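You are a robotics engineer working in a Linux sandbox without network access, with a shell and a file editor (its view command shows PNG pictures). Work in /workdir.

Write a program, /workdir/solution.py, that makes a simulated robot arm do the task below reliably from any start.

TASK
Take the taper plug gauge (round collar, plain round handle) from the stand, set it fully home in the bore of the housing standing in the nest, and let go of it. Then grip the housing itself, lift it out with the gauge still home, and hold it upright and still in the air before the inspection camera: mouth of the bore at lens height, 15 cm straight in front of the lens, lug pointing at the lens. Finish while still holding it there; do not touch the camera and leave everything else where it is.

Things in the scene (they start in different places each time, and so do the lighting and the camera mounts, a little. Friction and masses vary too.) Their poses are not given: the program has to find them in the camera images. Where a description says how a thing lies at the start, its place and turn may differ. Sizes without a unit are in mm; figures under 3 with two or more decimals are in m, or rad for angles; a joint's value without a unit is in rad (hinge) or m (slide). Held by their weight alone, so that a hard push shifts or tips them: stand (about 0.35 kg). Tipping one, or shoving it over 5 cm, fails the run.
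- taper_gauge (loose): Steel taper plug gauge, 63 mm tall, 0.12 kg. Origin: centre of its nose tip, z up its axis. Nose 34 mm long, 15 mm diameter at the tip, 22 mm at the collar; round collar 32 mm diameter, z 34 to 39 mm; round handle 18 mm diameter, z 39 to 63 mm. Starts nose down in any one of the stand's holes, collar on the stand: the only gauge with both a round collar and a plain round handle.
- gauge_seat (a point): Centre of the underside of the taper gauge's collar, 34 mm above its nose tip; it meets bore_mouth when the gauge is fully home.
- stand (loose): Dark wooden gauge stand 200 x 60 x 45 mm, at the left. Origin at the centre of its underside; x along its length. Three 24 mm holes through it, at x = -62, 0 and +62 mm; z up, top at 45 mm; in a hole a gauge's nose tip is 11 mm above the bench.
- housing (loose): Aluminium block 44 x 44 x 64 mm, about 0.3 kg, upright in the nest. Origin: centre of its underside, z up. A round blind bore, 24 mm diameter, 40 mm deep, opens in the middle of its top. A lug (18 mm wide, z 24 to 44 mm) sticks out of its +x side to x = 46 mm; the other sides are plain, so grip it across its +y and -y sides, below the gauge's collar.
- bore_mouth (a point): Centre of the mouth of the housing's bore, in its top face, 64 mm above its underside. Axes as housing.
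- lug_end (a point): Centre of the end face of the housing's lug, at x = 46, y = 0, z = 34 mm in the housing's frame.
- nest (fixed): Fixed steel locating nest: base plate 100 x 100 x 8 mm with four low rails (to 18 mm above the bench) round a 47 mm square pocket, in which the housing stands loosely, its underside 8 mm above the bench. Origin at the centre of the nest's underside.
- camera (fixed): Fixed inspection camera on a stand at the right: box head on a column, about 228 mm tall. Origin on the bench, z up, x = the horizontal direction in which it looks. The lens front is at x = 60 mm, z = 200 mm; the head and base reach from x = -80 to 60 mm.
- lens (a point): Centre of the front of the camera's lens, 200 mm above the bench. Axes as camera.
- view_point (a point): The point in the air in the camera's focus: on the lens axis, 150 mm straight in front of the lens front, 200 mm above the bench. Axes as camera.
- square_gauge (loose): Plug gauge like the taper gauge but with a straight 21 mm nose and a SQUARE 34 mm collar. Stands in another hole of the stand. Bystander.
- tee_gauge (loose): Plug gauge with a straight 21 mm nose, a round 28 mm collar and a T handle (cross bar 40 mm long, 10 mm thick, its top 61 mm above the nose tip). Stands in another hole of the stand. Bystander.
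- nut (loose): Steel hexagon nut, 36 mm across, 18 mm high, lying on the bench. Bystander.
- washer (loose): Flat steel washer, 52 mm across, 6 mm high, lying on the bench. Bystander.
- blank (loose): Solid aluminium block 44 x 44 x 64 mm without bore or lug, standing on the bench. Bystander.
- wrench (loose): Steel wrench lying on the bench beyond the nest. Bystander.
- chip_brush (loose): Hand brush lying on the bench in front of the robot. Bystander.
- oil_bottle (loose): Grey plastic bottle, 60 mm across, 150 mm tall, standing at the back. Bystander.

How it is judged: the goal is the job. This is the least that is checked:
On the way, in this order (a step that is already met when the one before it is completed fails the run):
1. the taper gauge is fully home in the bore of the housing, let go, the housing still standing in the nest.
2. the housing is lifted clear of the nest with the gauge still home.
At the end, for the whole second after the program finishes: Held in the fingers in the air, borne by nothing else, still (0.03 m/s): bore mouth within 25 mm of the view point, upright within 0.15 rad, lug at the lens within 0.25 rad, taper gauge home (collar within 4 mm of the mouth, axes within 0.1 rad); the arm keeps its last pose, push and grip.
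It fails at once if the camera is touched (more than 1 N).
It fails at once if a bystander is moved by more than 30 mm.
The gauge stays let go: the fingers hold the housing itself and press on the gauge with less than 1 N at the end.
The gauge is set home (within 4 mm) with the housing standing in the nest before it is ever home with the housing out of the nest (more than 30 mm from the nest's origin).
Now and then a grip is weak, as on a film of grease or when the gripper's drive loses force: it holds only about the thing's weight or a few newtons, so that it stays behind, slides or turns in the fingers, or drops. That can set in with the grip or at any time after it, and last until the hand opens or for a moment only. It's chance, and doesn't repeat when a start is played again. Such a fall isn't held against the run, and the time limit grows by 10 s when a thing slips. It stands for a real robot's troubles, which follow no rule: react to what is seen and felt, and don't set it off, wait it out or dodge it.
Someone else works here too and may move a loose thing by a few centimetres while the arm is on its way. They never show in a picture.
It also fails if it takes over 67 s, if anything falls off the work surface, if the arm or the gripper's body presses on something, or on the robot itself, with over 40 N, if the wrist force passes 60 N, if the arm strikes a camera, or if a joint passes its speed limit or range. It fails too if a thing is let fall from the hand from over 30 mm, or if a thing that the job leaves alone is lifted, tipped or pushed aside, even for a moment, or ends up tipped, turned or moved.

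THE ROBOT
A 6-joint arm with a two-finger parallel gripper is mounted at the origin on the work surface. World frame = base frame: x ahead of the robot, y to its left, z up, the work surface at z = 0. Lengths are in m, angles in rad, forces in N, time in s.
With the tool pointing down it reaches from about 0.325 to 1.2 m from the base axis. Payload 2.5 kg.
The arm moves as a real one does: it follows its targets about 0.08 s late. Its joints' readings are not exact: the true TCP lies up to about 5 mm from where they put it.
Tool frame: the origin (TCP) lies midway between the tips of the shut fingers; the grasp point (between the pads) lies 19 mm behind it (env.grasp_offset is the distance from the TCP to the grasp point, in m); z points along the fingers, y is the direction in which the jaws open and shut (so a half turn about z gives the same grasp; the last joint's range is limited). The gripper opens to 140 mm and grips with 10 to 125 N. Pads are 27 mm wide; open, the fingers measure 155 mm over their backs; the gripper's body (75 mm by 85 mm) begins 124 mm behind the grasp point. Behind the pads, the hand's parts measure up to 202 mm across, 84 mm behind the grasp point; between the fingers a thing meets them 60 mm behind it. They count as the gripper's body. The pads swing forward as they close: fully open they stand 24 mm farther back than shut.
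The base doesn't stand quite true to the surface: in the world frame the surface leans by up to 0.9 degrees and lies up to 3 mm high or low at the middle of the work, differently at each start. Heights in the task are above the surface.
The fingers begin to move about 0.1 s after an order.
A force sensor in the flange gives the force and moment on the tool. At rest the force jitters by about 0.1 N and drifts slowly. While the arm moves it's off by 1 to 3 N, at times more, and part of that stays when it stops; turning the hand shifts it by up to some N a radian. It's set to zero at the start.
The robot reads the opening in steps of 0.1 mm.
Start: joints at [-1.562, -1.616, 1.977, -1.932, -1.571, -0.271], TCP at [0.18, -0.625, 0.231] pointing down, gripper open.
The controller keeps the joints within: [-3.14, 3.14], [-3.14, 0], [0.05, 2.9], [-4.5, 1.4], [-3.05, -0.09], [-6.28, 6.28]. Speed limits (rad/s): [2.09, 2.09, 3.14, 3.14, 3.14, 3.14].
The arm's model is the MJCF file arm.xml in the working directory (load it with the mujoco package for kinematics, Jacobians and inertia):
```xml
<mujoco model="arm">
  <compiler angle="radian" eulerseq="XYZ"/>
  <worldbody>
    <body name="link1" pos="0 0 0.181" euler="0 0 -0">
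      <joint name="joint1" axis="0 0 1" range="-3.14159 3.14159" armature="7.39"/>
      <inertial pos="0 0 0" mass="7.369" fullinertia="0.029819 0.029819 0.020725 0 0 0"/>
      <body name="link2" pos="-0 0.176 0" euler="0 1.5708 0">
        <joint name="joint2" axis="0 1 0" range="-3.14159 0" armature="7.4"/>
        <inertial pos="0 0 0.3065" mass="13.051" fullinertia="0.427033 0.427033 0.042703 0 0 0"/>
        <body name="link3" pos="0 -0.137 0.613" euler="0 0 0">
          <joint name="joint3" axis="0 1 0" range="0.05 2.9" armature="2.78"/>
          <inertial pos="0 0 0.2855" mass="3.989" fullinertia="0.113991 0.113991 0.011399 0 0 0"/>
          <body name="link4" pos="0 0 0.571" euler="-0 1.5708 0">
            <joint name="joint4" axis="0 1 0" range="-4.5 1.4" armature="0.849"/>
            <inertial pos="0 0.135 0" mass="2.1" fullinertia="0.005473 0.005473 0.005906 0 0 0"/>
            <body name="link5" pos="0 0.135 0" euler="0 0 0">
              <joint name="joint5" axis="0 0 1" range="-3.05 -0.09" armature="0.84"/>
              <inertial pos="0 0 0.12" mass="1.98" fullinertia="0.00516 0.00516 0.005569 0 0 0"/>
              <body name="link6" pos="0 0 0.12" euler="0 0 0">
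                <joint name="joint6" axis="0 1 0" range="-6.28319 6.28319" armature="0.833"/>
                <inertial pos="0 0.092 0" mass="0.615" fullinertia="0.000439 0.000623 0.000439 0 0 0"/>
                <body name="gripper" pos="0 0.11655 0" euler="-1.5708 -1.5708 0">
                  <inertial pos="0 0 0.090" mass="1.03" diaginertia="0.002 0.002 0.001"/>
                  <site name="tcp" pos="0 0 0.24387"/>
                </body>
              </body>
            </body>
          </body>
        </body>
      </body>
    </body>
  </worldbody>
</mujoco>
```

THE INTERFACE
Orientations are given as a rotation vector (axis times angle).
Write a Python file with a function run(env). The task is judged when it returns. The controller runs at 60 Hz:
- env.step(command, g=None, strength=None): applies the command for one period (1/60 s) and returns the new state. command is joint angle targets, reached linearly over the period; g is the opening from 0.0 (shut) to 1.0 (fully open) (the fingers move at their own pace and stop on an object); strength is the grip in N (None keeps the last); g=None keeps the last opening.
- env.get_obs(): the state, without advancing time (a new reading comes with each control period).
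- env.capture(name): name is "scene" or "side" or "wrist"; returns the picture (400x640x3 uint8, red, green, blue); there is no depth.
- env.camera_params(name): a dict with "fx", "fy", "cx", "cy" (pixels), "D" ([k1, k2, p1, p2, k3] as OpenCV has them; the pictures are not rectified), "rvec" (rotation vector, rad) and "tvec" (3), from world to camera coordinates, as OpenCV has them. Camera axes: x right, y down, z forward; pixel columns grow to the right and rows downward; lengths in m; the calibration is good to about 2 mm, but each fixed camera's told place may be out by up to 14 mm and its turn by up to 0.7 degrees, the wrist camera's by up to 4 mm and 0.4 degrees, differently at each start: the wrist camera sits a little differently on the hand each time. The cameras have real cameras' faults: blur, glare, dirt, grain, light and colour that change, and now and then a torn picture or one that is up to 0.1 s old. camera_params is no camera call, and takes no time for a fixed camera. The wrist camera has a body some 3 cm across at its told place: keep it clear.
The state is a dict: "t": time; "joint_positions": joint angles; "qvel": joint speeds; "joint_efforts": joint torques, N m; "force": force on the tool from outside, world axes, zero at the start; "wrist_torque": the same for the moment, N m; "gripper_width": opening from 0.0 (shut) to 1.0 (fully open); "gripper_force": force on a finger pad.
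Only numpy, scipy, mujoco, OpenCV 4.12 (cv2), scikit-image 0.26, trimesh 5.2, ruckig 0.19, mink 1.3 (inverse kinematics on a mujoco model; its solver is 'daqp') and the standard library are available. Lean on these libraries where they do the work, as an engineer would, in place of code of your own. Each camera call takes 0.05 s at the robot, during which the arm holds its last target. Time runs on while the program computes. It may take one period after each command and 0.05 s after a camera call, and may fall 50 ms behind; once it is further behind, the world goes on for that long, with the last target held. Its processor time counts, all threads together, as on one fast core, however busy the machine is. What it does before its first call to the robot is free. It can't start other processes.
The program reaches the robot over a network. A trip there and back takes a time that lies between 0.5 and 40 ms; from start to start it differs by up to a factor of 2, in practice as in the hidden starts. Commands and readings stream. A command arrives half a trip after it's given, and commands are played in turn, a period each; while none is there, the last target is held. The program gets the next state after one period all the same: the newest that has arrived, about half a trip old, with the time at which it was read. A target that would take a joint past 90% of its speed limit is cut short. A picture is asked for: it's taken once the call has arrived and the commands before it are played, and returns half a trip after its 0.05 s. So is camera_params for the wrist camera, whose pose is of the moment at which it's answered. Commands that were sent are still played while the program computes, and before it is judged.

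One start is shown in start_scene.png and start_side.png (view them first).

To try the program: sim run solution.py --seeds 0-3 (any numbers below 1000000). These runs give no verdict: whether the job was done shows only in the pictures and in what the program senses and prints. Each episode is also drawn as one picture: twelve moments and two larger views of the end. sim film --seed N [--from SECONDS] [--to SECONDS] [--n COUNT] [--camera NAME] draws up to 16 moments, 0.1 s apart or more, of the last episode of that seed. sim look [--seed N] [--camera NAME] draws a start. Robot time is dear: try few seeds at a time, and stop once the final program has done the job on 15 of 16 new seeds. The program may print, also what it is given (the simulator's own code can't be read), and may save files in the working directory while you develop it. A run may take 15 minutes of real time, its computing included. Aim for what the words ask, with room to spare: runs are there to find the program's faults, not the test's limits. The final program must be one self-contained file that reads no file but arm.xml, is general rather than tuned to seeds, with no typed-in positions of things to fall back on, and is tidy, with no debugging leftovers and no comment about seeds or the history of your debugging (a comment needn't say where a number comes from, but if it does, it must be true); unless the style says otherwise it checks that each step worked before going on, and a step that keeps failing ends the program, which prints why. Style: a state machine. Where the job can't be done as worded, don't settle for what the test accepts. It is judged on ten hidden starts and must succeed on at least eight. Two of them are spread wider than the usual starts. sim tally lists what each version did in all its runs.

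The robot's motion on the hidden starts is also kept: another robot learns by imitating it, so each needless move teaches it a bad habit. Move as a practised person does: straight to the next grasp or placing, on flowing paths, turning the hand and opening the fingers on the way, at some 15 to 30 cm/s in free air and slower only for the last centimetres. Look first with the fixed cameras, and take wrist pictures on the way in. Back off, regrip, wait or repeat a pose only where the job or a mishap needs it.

View /workdir/start_scene.png

View /workdir/start_side.png

```bash
cd /workdir; ls -la; cat arm.xml | head -5; sim --help; nproc; python -V; sim tally
```

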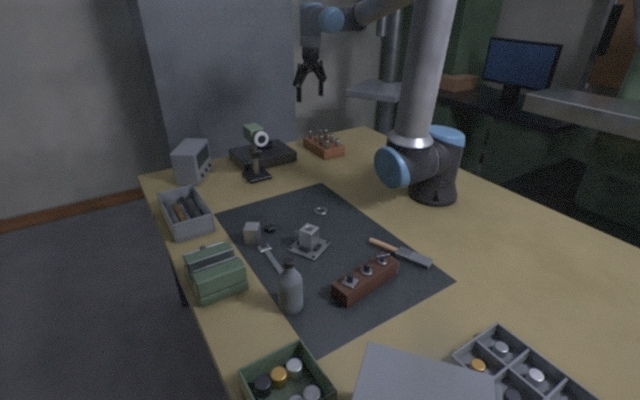

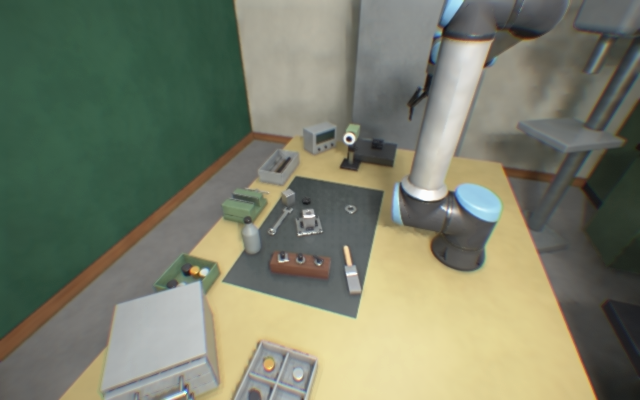

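```text
total 632
drwxr-xr-x  3 agent agent   4096 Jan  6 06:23 .
drwxr-xr-x 23 root  root    4096 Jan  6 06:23 ..
-rw-r--r--  1 agent agent   1916 Jan  1  1970 arm.xml
drwxr-xr-x  2 agent agent   4096 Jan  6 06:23 pics
-rw-r--r--  1 agent agent 368371 Jan  1  1970 start_scene.png
-rw-r--r--  1 agent agent 259831 Jan  1  1970 start_side.png
<mujoco model="arm">
  <compiler angle="radian" eulerseq="XYZ"/>
  <worldbody>
    <body name="link1" pos="0 0 0.181" euler="0 0 -0">
      <joint name="joint1" axis="0 0 1" range="-3.14159 3.14159" armature="7.39"/>
usage: sim [-h] {run,look,film,tally} ...

positional arguments:
  {run,look,film,tally}

options:
  -h, --help            show this help message and exit
4
Python 3.13.15
no runs yet
```

```bash
cd /workdir; for c in run look film tally; do sim $c --help; done; for s in 0 1 2 3; do sim look --seed $s; done; sim look --seed 0 --camera wrist; ls pics
```

```text
usage: sim run [-h] [--seeds SEEDS] [--film] program

positional arguments:
  program

options:
  -h, --help     show this help message and exit
  --seeds SEEDS
  --film
usage: sim look [-h] [--seed SEED] [--camera CAMERA]

options:
  -h, --help       show this help message and exit
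  --seed SEED
  --camera CAMERA
usage: sim film [-h] [--seed SEED] [--from START] [--to STOP] [--n N]
                [--camera CAMERA]

options:
  -h, --help       show this help message and exit
  --seed SEED
  --from START
  --to STOP
  --n N
  --camera CAMERA
usage: sim tally [-h] [program]

positional arguments:
  program

options:
  -h, --help  show this help message and exit
picture: /workdir/pics/look_1.png
picture: /workdir/pics/look_2.png
picture: /workdir/pics/look_3.png
picture: /workdir/pics/look_4.png
picture: /workdir/pics/look_5.png
look_1.png
look_2.png
look_3.png
look_4.png
look_5.png
```

View /workdir/pics/look_1.png

View /workdir/pics/look_2.png

View /workdir/pics/look_3.png

View /workdir/pics/look_5.png

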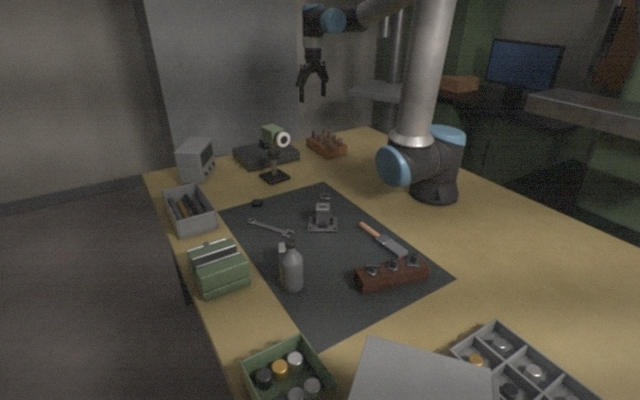

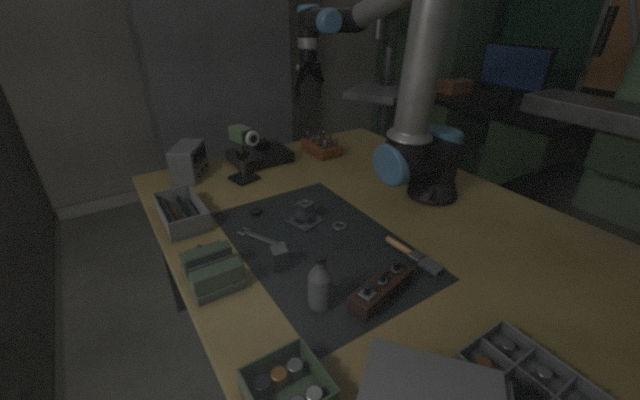

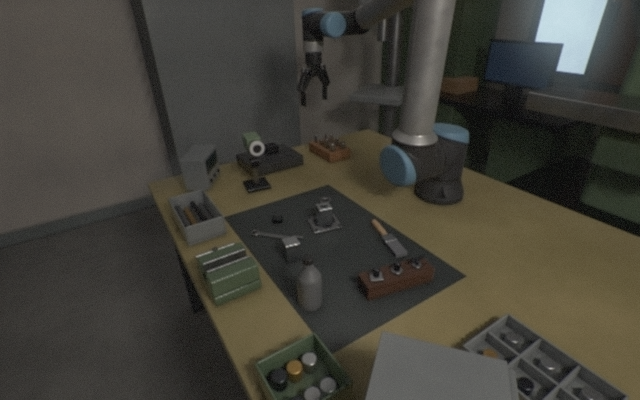

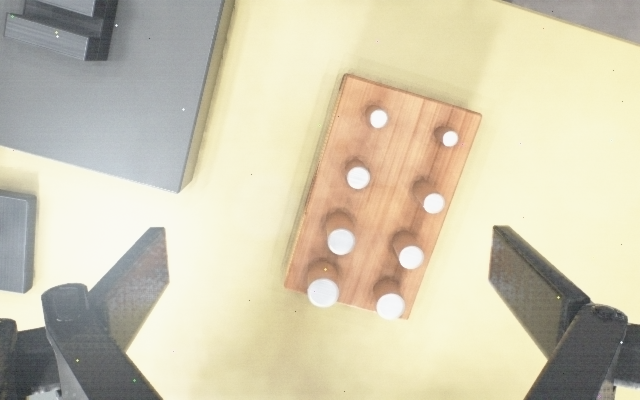

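```bash
cd /workdir; mkdir -p data; cat > probe0.py <<'E'
import numpy as np, pickle, time, os
def run(env):
    o=env.get_obs(); print(o, env.grasp_offset, [a for a in dir(env) if not a.startswith('_')])
    d={'obs':o}
    for n in ['scene','side','wrist']:
        d[n]=(env.capture(n),env.camera_params(n)); print(n,d[n][1], env.get_obs()['t'])
    pickle.dump(d,open('data/p0_%d.pkl'%len(os.listdir('data')),'wb'))
E
sim run probe0.py --seeds 0-1; ls data
```

```text
seed 0: ran (1.59 s)
  peaks (forces smoothed over 0.04 s; joint_speed as a share of its limit): {'wrist_N': 0.04, 'joint_speed': 0.0}
  printed:
    {'t': 0.0, 'joint_positions': array([-1.56200526, -1.61630276,  1.97740999, -1.93189792, -1.57079949,
           -0.27101356]), 'qvel': array([ 8.17218439e-04, -9.25898830e-05, -7.50075428e-04, -1.00637275e-03,
           -1.82900282e-04, -3.83947284e-04]), 'joint_efforts': array([-2.40846655e-01, -3.94087245e+01, -4.48876007e+01, -4.32508136e+00,
            1.13139663e-03,  9.94398990e-03]), 'force': array([0., 0., 0.]), 'wrist_torque': array([-8.70385650e-05, -1.22466042e-03,  7.40809822e-04]), 'gripper_force': 0.0, 'gripper_width': 1.0003285714285715} 0.0188 ['IKError', 'camera_params', 'capture', 'get_obs', 'grasp_offset', 'step']
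    scene {'fx': 358.1666666666667, 'fy': 358.00000000000006, 'cx': 320.3333333333333, 'cy': 199.83333333333334, 'D': array([-0.028 ,  0.0185,  0.    ,  0.    ,  0.    ]), 'rvec': array([ 0.67997856,  2.41039547, -1.3625495 ]), 'tvec': array([ 0.43349783, -0.01247383,  1.41607801])} 0.0667
    side {'fx': 289.15000000000003, 'fy': 289.15000000000003, 'cx': 321.6277777777778, 'cy': 196.1, 'D': array([0., 0., 0., 0., 0.]), 'rvec': array([ 0.38593198, -2.67901831,  1.36891422]), 'tvec': array([0.49747888, 0.20884586, 1.08958639])} 0.15
    wrist {'fx': 490.5, 'fy': 490.5, 'cx': 316.42, 'cy': 177.2, 'D': array([-0.,  0.,  0.,  0.,  0.]), 'rvec': array([-0.42822856,  3.05243612,  0.38513929]), 'tvec': array([0.00521208, 0.59654332, 0.62286703])} 0.275
seed 1: ran (1.53 s)
  peaks (forces smoothed over 0.04 s; joint_speed as a share of its limit): {'wrist_N': 0.04, 'joint_speed': 0.0}
  printed:
    {'t': 0.0, 'joint_positions': array([-1.56199888, -1.61629688,  1.97740101, -1.93190437, -1.57079766,
           -0.27099673]), 'qvel': array([-3.92058381e-05,  3.06490497e-04, -7.08032381e-04, -6.18195496e-04,
            1.87265836e-03,  9.66199065e-04]), 'joint_efforts': array([ 5.63415366e-01, -4.01654979e+01, -4.47151993e+01, -4.29998425e+00,
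            5.73119163e-02,  2.29717141e-02]), 'force': array([0., 0., 0.]), 'wrist_torque': array([0.01419451, 0.00946246, 0.00534865]), 'gripper_force': 0.0, 'gripper_width': 1.0003285714285715} 0.0188 ['IKError', 'camera_params', 'capture', 'get_obs', 'grasp_offset', 'step']
    scene {'fx': 358.1666666666667, 'fy': 358.00000000000006, 'cx': 320.3333333333333, 'cy': 199.83333333333334, 'D': array([-0.028 ,  0.0185,  0.    ,  0.    ,  0.    ]), 'rvec': array([ 0.69029658,  2.37810207, -1.38817174]), 'tvec': array([ 0.43660548, -0.0305669 ,  1.38797924])} 0.0583
    side {'fx': 289.15000000000003, 'fy': 289.15000000000003, 'cx': 321.6277777777778, 'cy': 196.1, 'D': array([0., 0., 0., 0., 0.]), 'rvec': array([ 0.32803354, -2.68106757,  1.36967844]), 'tvec': array([0.50445715, 0.18918091, 1.11435733])} 0.1333
    wrist {'fx': 490.5, 'fy': 490.5, 'cx': 316.42, 'cy': 177.2, 'D': array([-0.,  0.,  0.,  0.,  0.]), 'rvec': array([-0.42822871,  3.05243611,  0.38513919]), 'tvec': array([0.00521192, 0.59654297, 0.6228684 ])} 0.225
2 run
p0_0.pkl
p0_1.pkl
```

```bash
cd /workdir; cat > common.py <<'E'
import numpy as np, mujoco, cv2, pickle
from scipy.spatial.transform import Rotation as Rot
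np.set_printoptions(precision=4,suppress=True,linewidth=150)
M=mujoco.MjModel.from_xml_path('arm.xml'); D=mujoco.MjData(M)
def fk(q):
    D.qpos[:]=q; mujoco.mj_kinematics(M,D); T=np.eye(4); T[:3,:3]=D.site_xmat[0].reshape(3,3); T[:3,3]=D.site_xpos[0]; return T
def camT(p):
    T=np.eye(4); T[:3,:3]=Rot.from_rotvec(p['rvec']).as_matrix(); T[:3,3]=p['tvec']; return np.linalg.inv(T)
def K(p): return np.array([[p['fx'],0,p['cx']],[0,p['fy'],p['cy']],[0,0,1]])
def proj(p,X): return cv2.projectPoints(np.asarray(X,float).reshape(-1,3),p['rvec'],p['tvec'],K(p),p['D'])[0].reshape(-1,2)
def top(img,p,z=0,x=(0.2,1.1),y=(-0.8,0.6),r=0.0015):
    xs=np.arange(x[1],x[0],-r); ys=np.arange(y[1],y[0],-r)
    X,Y=np.meshgrid(xs,ys,indexing='ij'); uv=proj(p,np.stack([X,Y,X*0+z],-1)).reshape(*X.shape,2).astype('f4')
    return cv2.remap(img,uv[...,0],uv[...,1],cv2.INTER_CUBIC)
def save(n,img): cv2.imwrite(n,img[...,::-1] if img.ndim==3 else img)
E
python - <<'E'
from common import *
ims=[]
for i in (0,1):
    d=pickle.load(open(f'data/p0_{i}.pkl','rb')); T=fk(d['obs']['joint_positions']); print(T)
    print(np.linalg.inv(T)@camT(d['wrist'][1]))
    for n in ('scene','side'): print(camT(d[n][1])[:3,3])
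    ims.append(np.hstack([top(*d[n]) for n in ('scene','side')]))
save('t.png',np.vstack(ims))
E
```

View /workdir/t.png

```text
[[ 0.2762 -0.9611 -0.      0.1795]
 [-0.9611 -0.2762  0.     -0.6247]
 [-0.      0.     -1.      0.2312]
 [ 0.      0.      0.      1.    ]]
[[-0.001  -0.9686 -0.2485  0.0826]
 [ 1.     -0.0011  0.0002 -0.0047]
 [-0.0005 -0.2484  0.9686 -0.2239]
 [ 0.      0.      0.      1.    ]]
[1.0292 0.7986 0.7045]
[0.2862 0.8696 0.8001]
[[ 0.2762 -0.9611 -0.      0.1795]
 [-0.9611 -0.2762  0.     -0.6247]
 [-0.      0.     -1.      0.2312]
 [ 0.      0.      0.      1.    ]]
[[-0.001  -0.9686 -0.2485  0.0826]
 [ 1.     -0.0011  0.0002 -0.0047]
 [-0.0005 -0.2485  0.9686 -0.2239]
 [ 0.      0.      0.      1.    ]]
[1.0433 0.7859 0.6419]
[0.2958 0.8904 0.8073]
```

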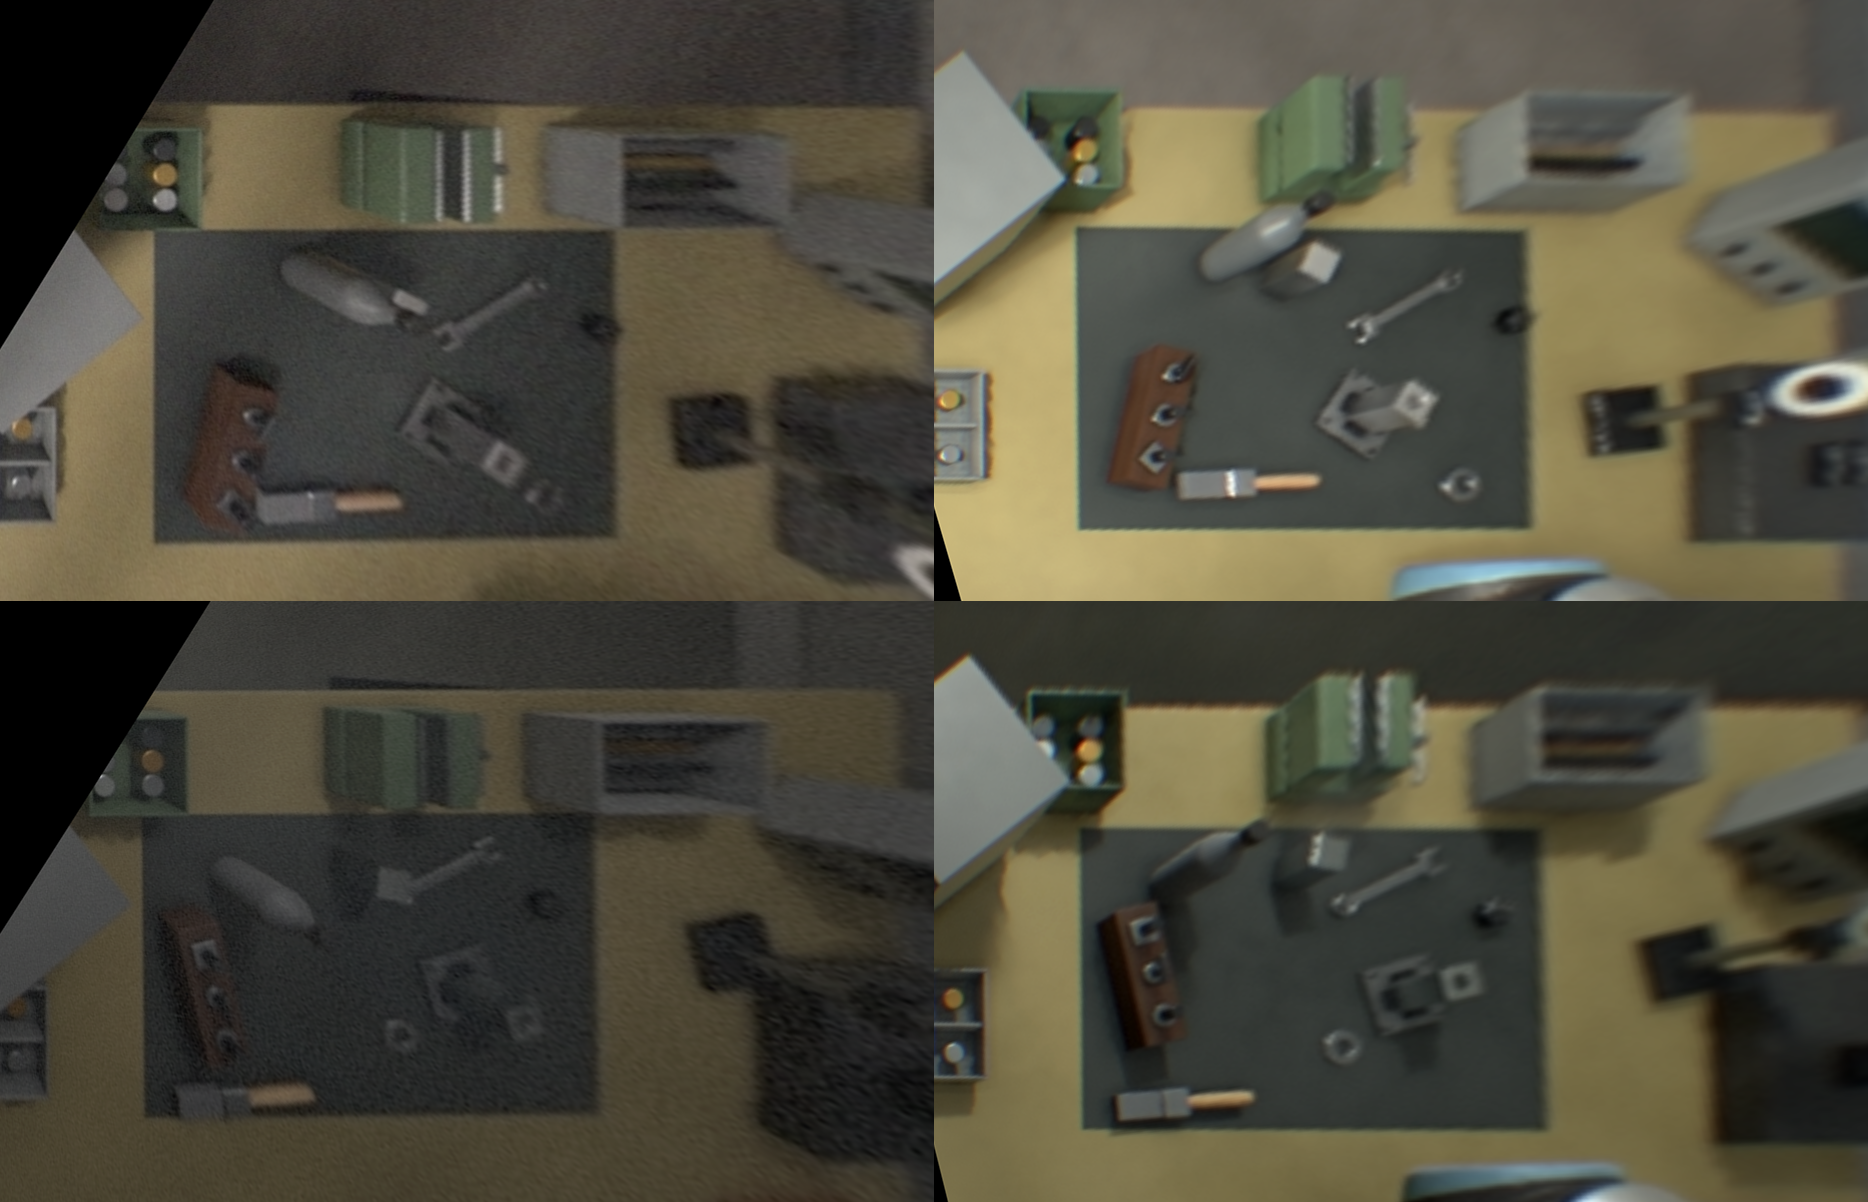

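```bash
cd /workdir; cat > probe1.py <<'E'
import numpy as np, pickle, time, os, mujoco, mink
from scipy.spatial.transform import Rotation as Rot
M=mujoco.MjModel.from_xml_path('arm.xml'); C=mink.Configuration(M); task=mink.FrameTask('tcp','site',1,1)
def ik(q,p):
    R=Rot.from_euler('z',p[3]).as_matrix()@np.diag([1,-1,-1.])
    task.set_target(mink.SE3.from_rotation_and_translation(mink.SO3.from_matrix(R),np.array(p[:3]))); C.update(q)
    for _ in range(2): C.integrate_inplace(mink.solve_ik(C,[task],1,'daqp',1e-9,limits=[]),1)
    return C.q.copy()
def run(env):
    o=env.get_obs(); q=o['joint_positions']; shots=[]; log=[]
    def shot(n):
        im=env.capture(n); shots.append((n,im,env.camera_params(n),env.get_obs()))
    for n in ['scene','side','wrist']: shot(n)
    p=np.array([.1795,-.6247,.2312,np.arctan2(-.9611,.2762)])
    for w,g in [((.36,-.55,.34,-.8),1),((.5,-.45,.34,-.4),1),((.5,-.3,.33,-.2),1),((.5,-.08,.28,0),1),((.5,-.08,.15,0),.6),((.5,.25,.25,0),.4),((.5,.25,.16,0),0)]:
        w=np.array(w); n=int(60*max(.8,np.linalg.norm((w-p)[:3])/.2))
        t0=time.process_time()
        for i in range(1,n+20):
            s=min(i/n,1); s=s**3*(10-15*s+6*s*s); q=ik(q,p+s*(w-p)); o=env.step(q,g); log.append((q,o))
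        p=w; shot('wrist')
    print((time.process_time()-t0)/(n+20))
    pickle.dump((shots,log),open('data/p1_%d.pkl'%len([f for f in os.listdir('data') if f.startswith('p1')]),'wb'))
E
sim run probe1.py --seeds 0-3; python - <<'E'
from common import *
for i in range(4):
    s,l=pickle.load(open(f'data/p1_{i}.pkl','rb')); ims=[x[1] for x in s[1:]]
    save(f't{i}.png',np.vstack([np.hstack(ims[k:k+3]) for k in (0,3,6)]))
E
```

View /workdir/t0.png

View /workdir/t1.png

```text
seed 0: ran (11.85 s)
  peaks (forces smoothed over 0.04 s; joint_speed as a share of its limit): {'wrist_N': 2.13, 'joint_speed': 0.35}
  printed:
    0.0015235682647058795
seed 1: ran (11.57 s)
  peaks (forces smoothed over 0.04 s; joint_speed as a share of its limit): {'wrist_N': 2.14, 'joint_speed': 0.35}
  printed:
    0.0017188007205882368
seed 2: ran (11.74 s)
  peaks (forces smoothed over 0.04 s; joint_speed as a share of its limit): {'wrist_N': 2.14, 'joint_speed': 0.35}
  printed:
    0.0015640134705882363
seed 3: ran (11.67 s)
  peaks (forces smoothed over 0.04 s; joint_speed as a share of its limit): {'wrist_N': 2.14, 'joint_speed': 0.35}
  printed:
    0.0014927735882352933
seed 0 drawn, picture: /workdir/pics/film_6_0.png
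seed 1 drawn, picture: /workdir/pics/film_6_1.png
seed 2 drawn, picture: /workdir/pics/film_6_2.png
seed 3 drawn, picture: /workdir/pics/film_6_3.png
4 run
```

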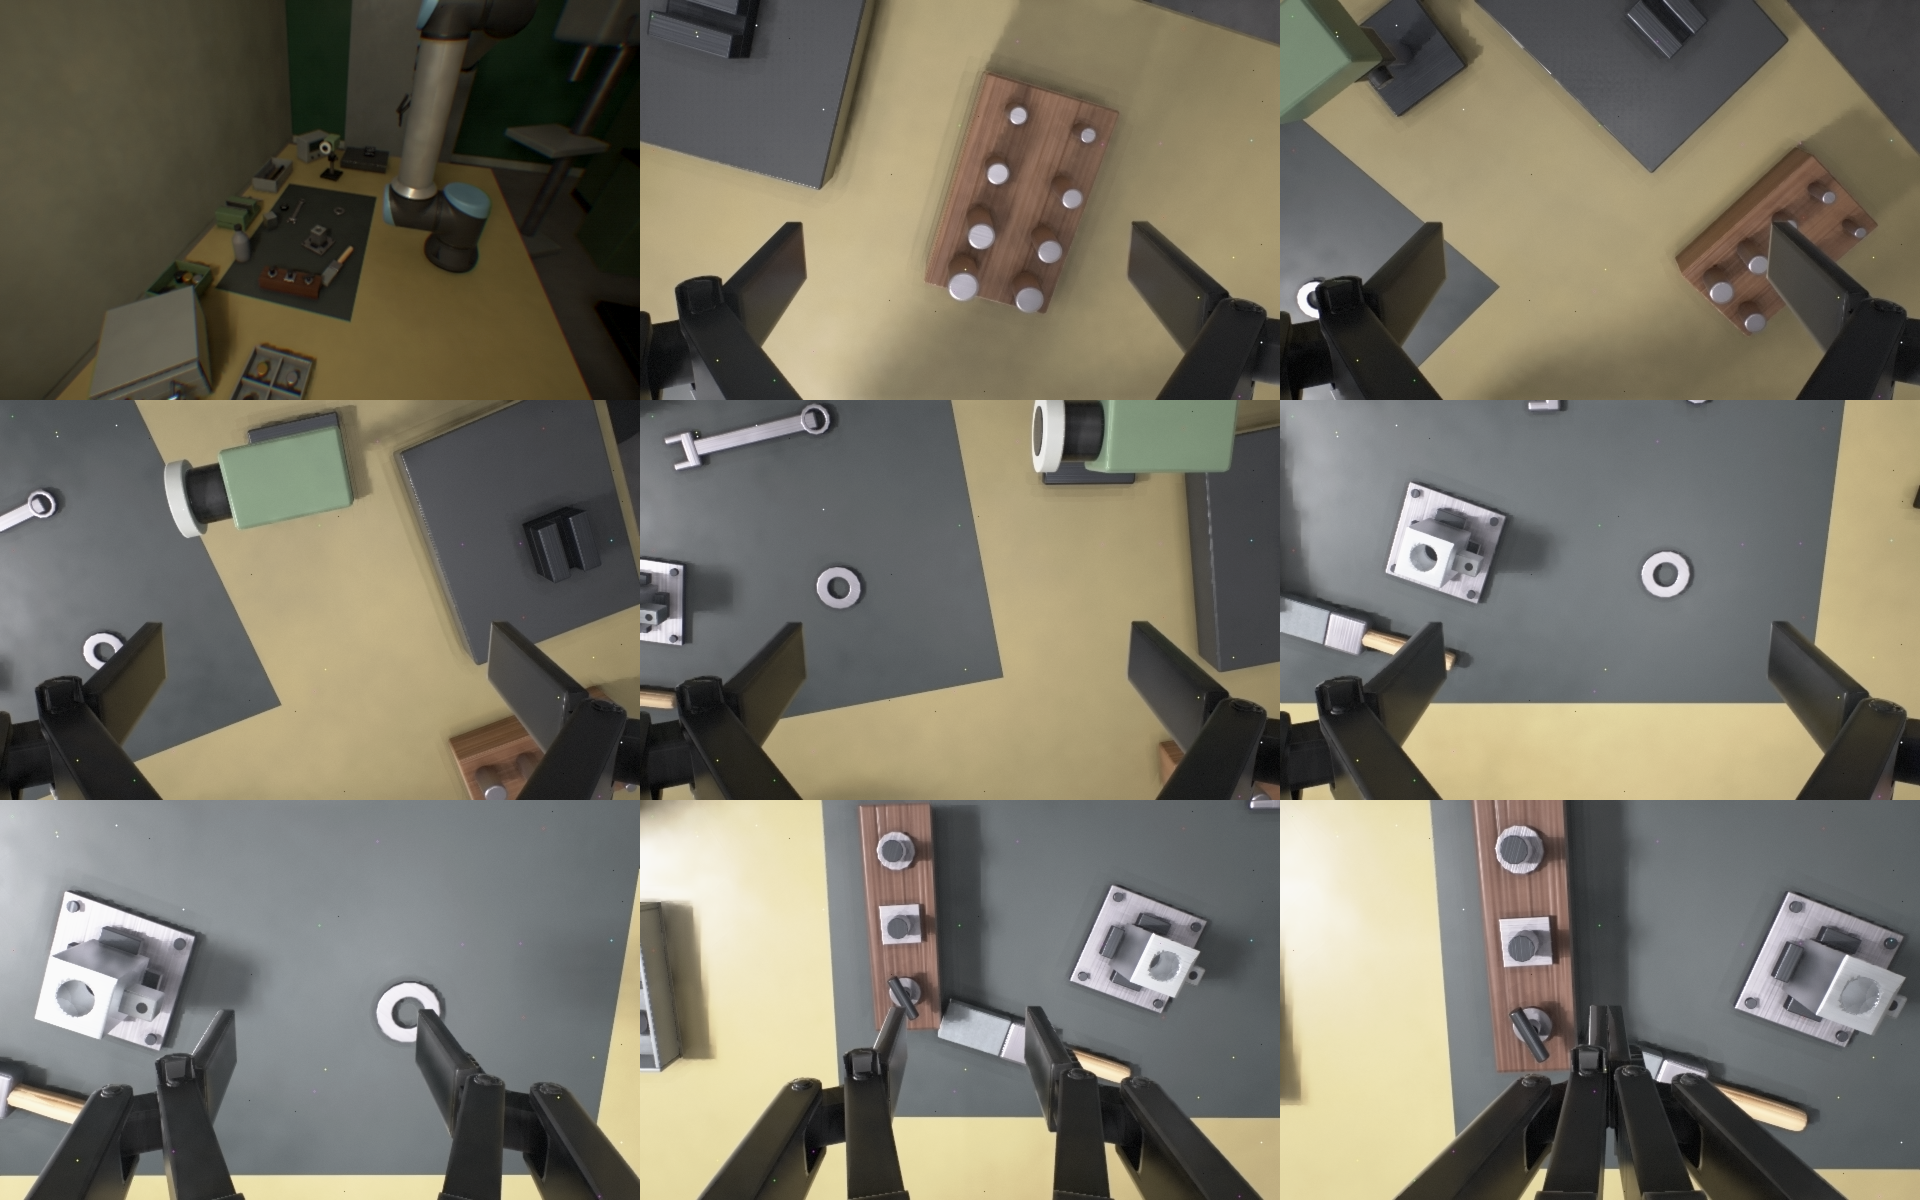

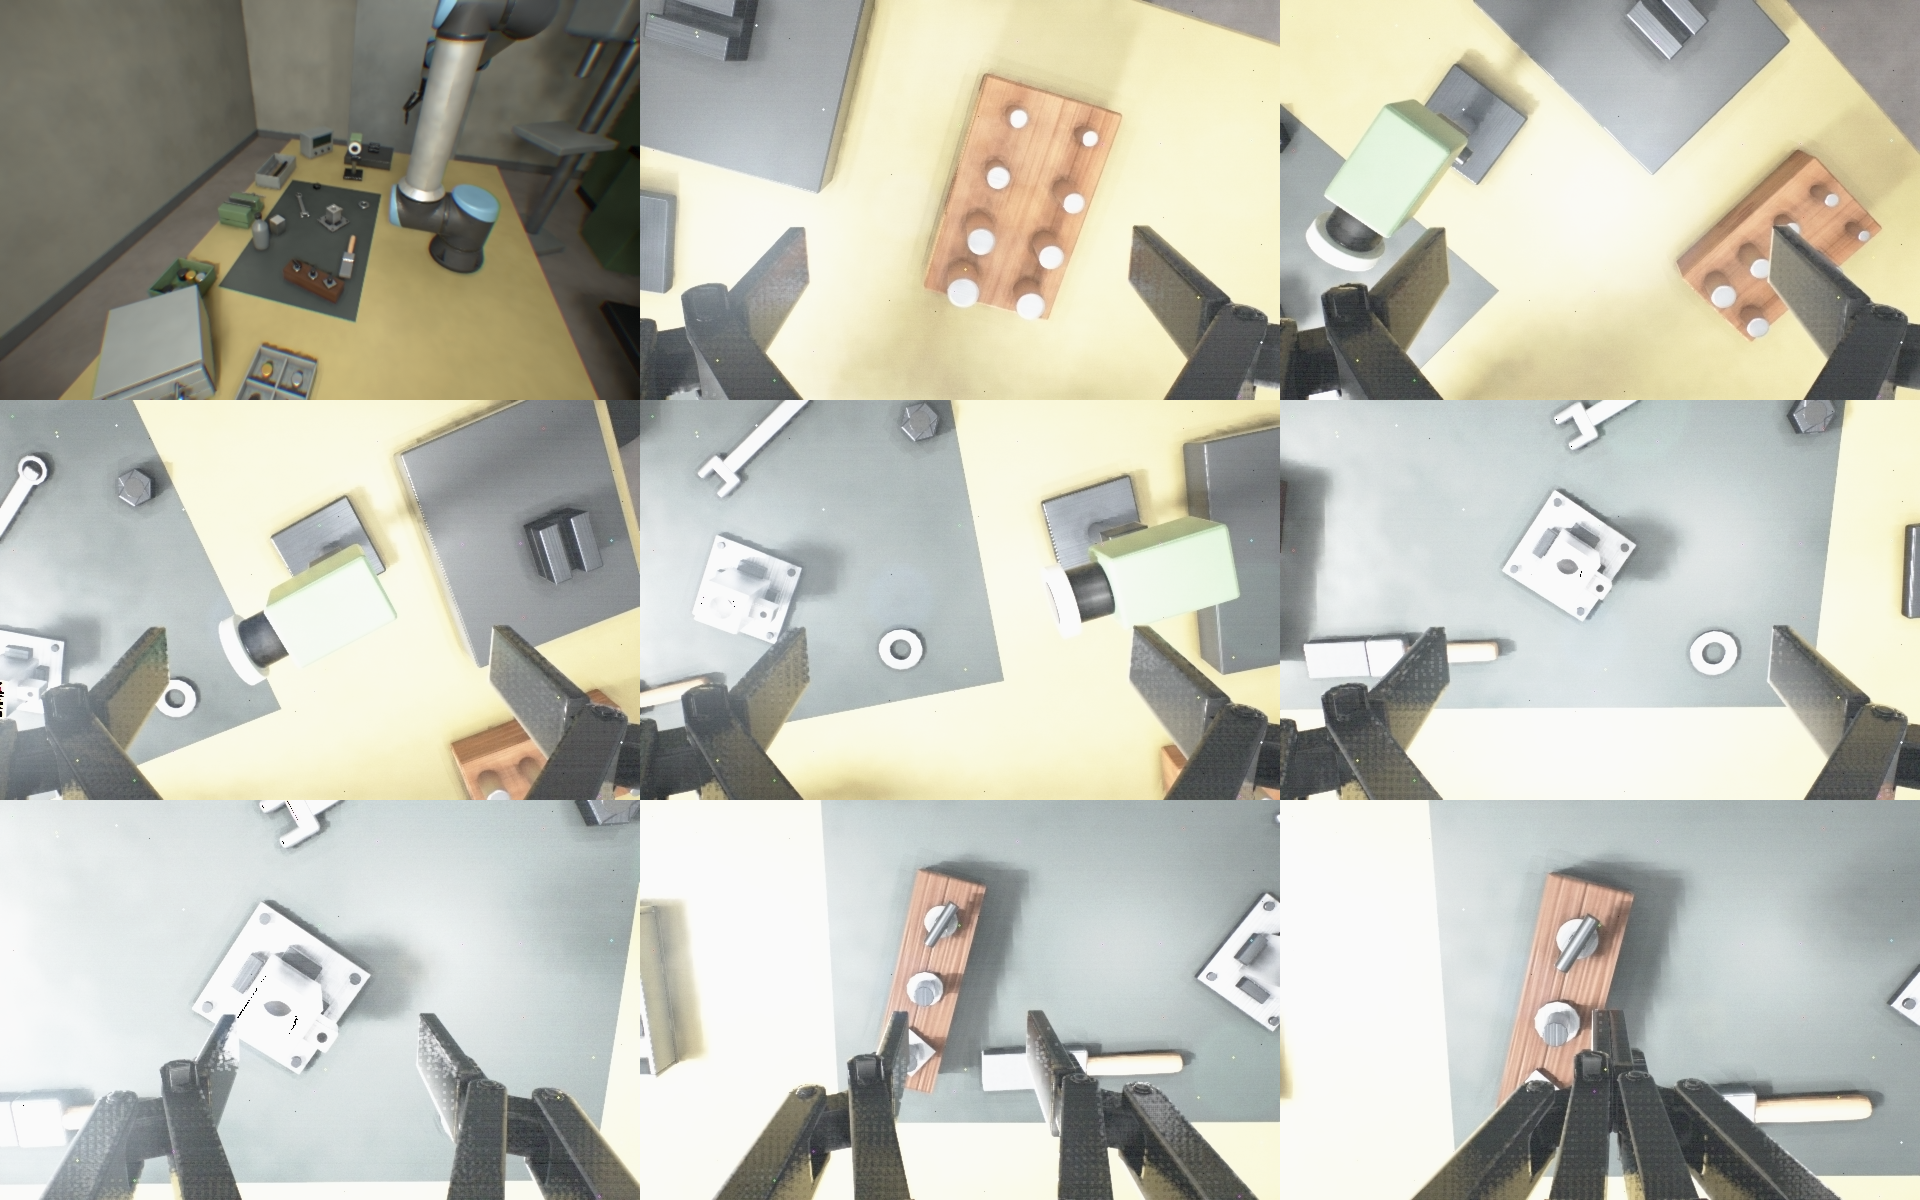

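View /workdir/t2.png

View /workdir/t3.png

View /workdir/pics/film_6_0.png

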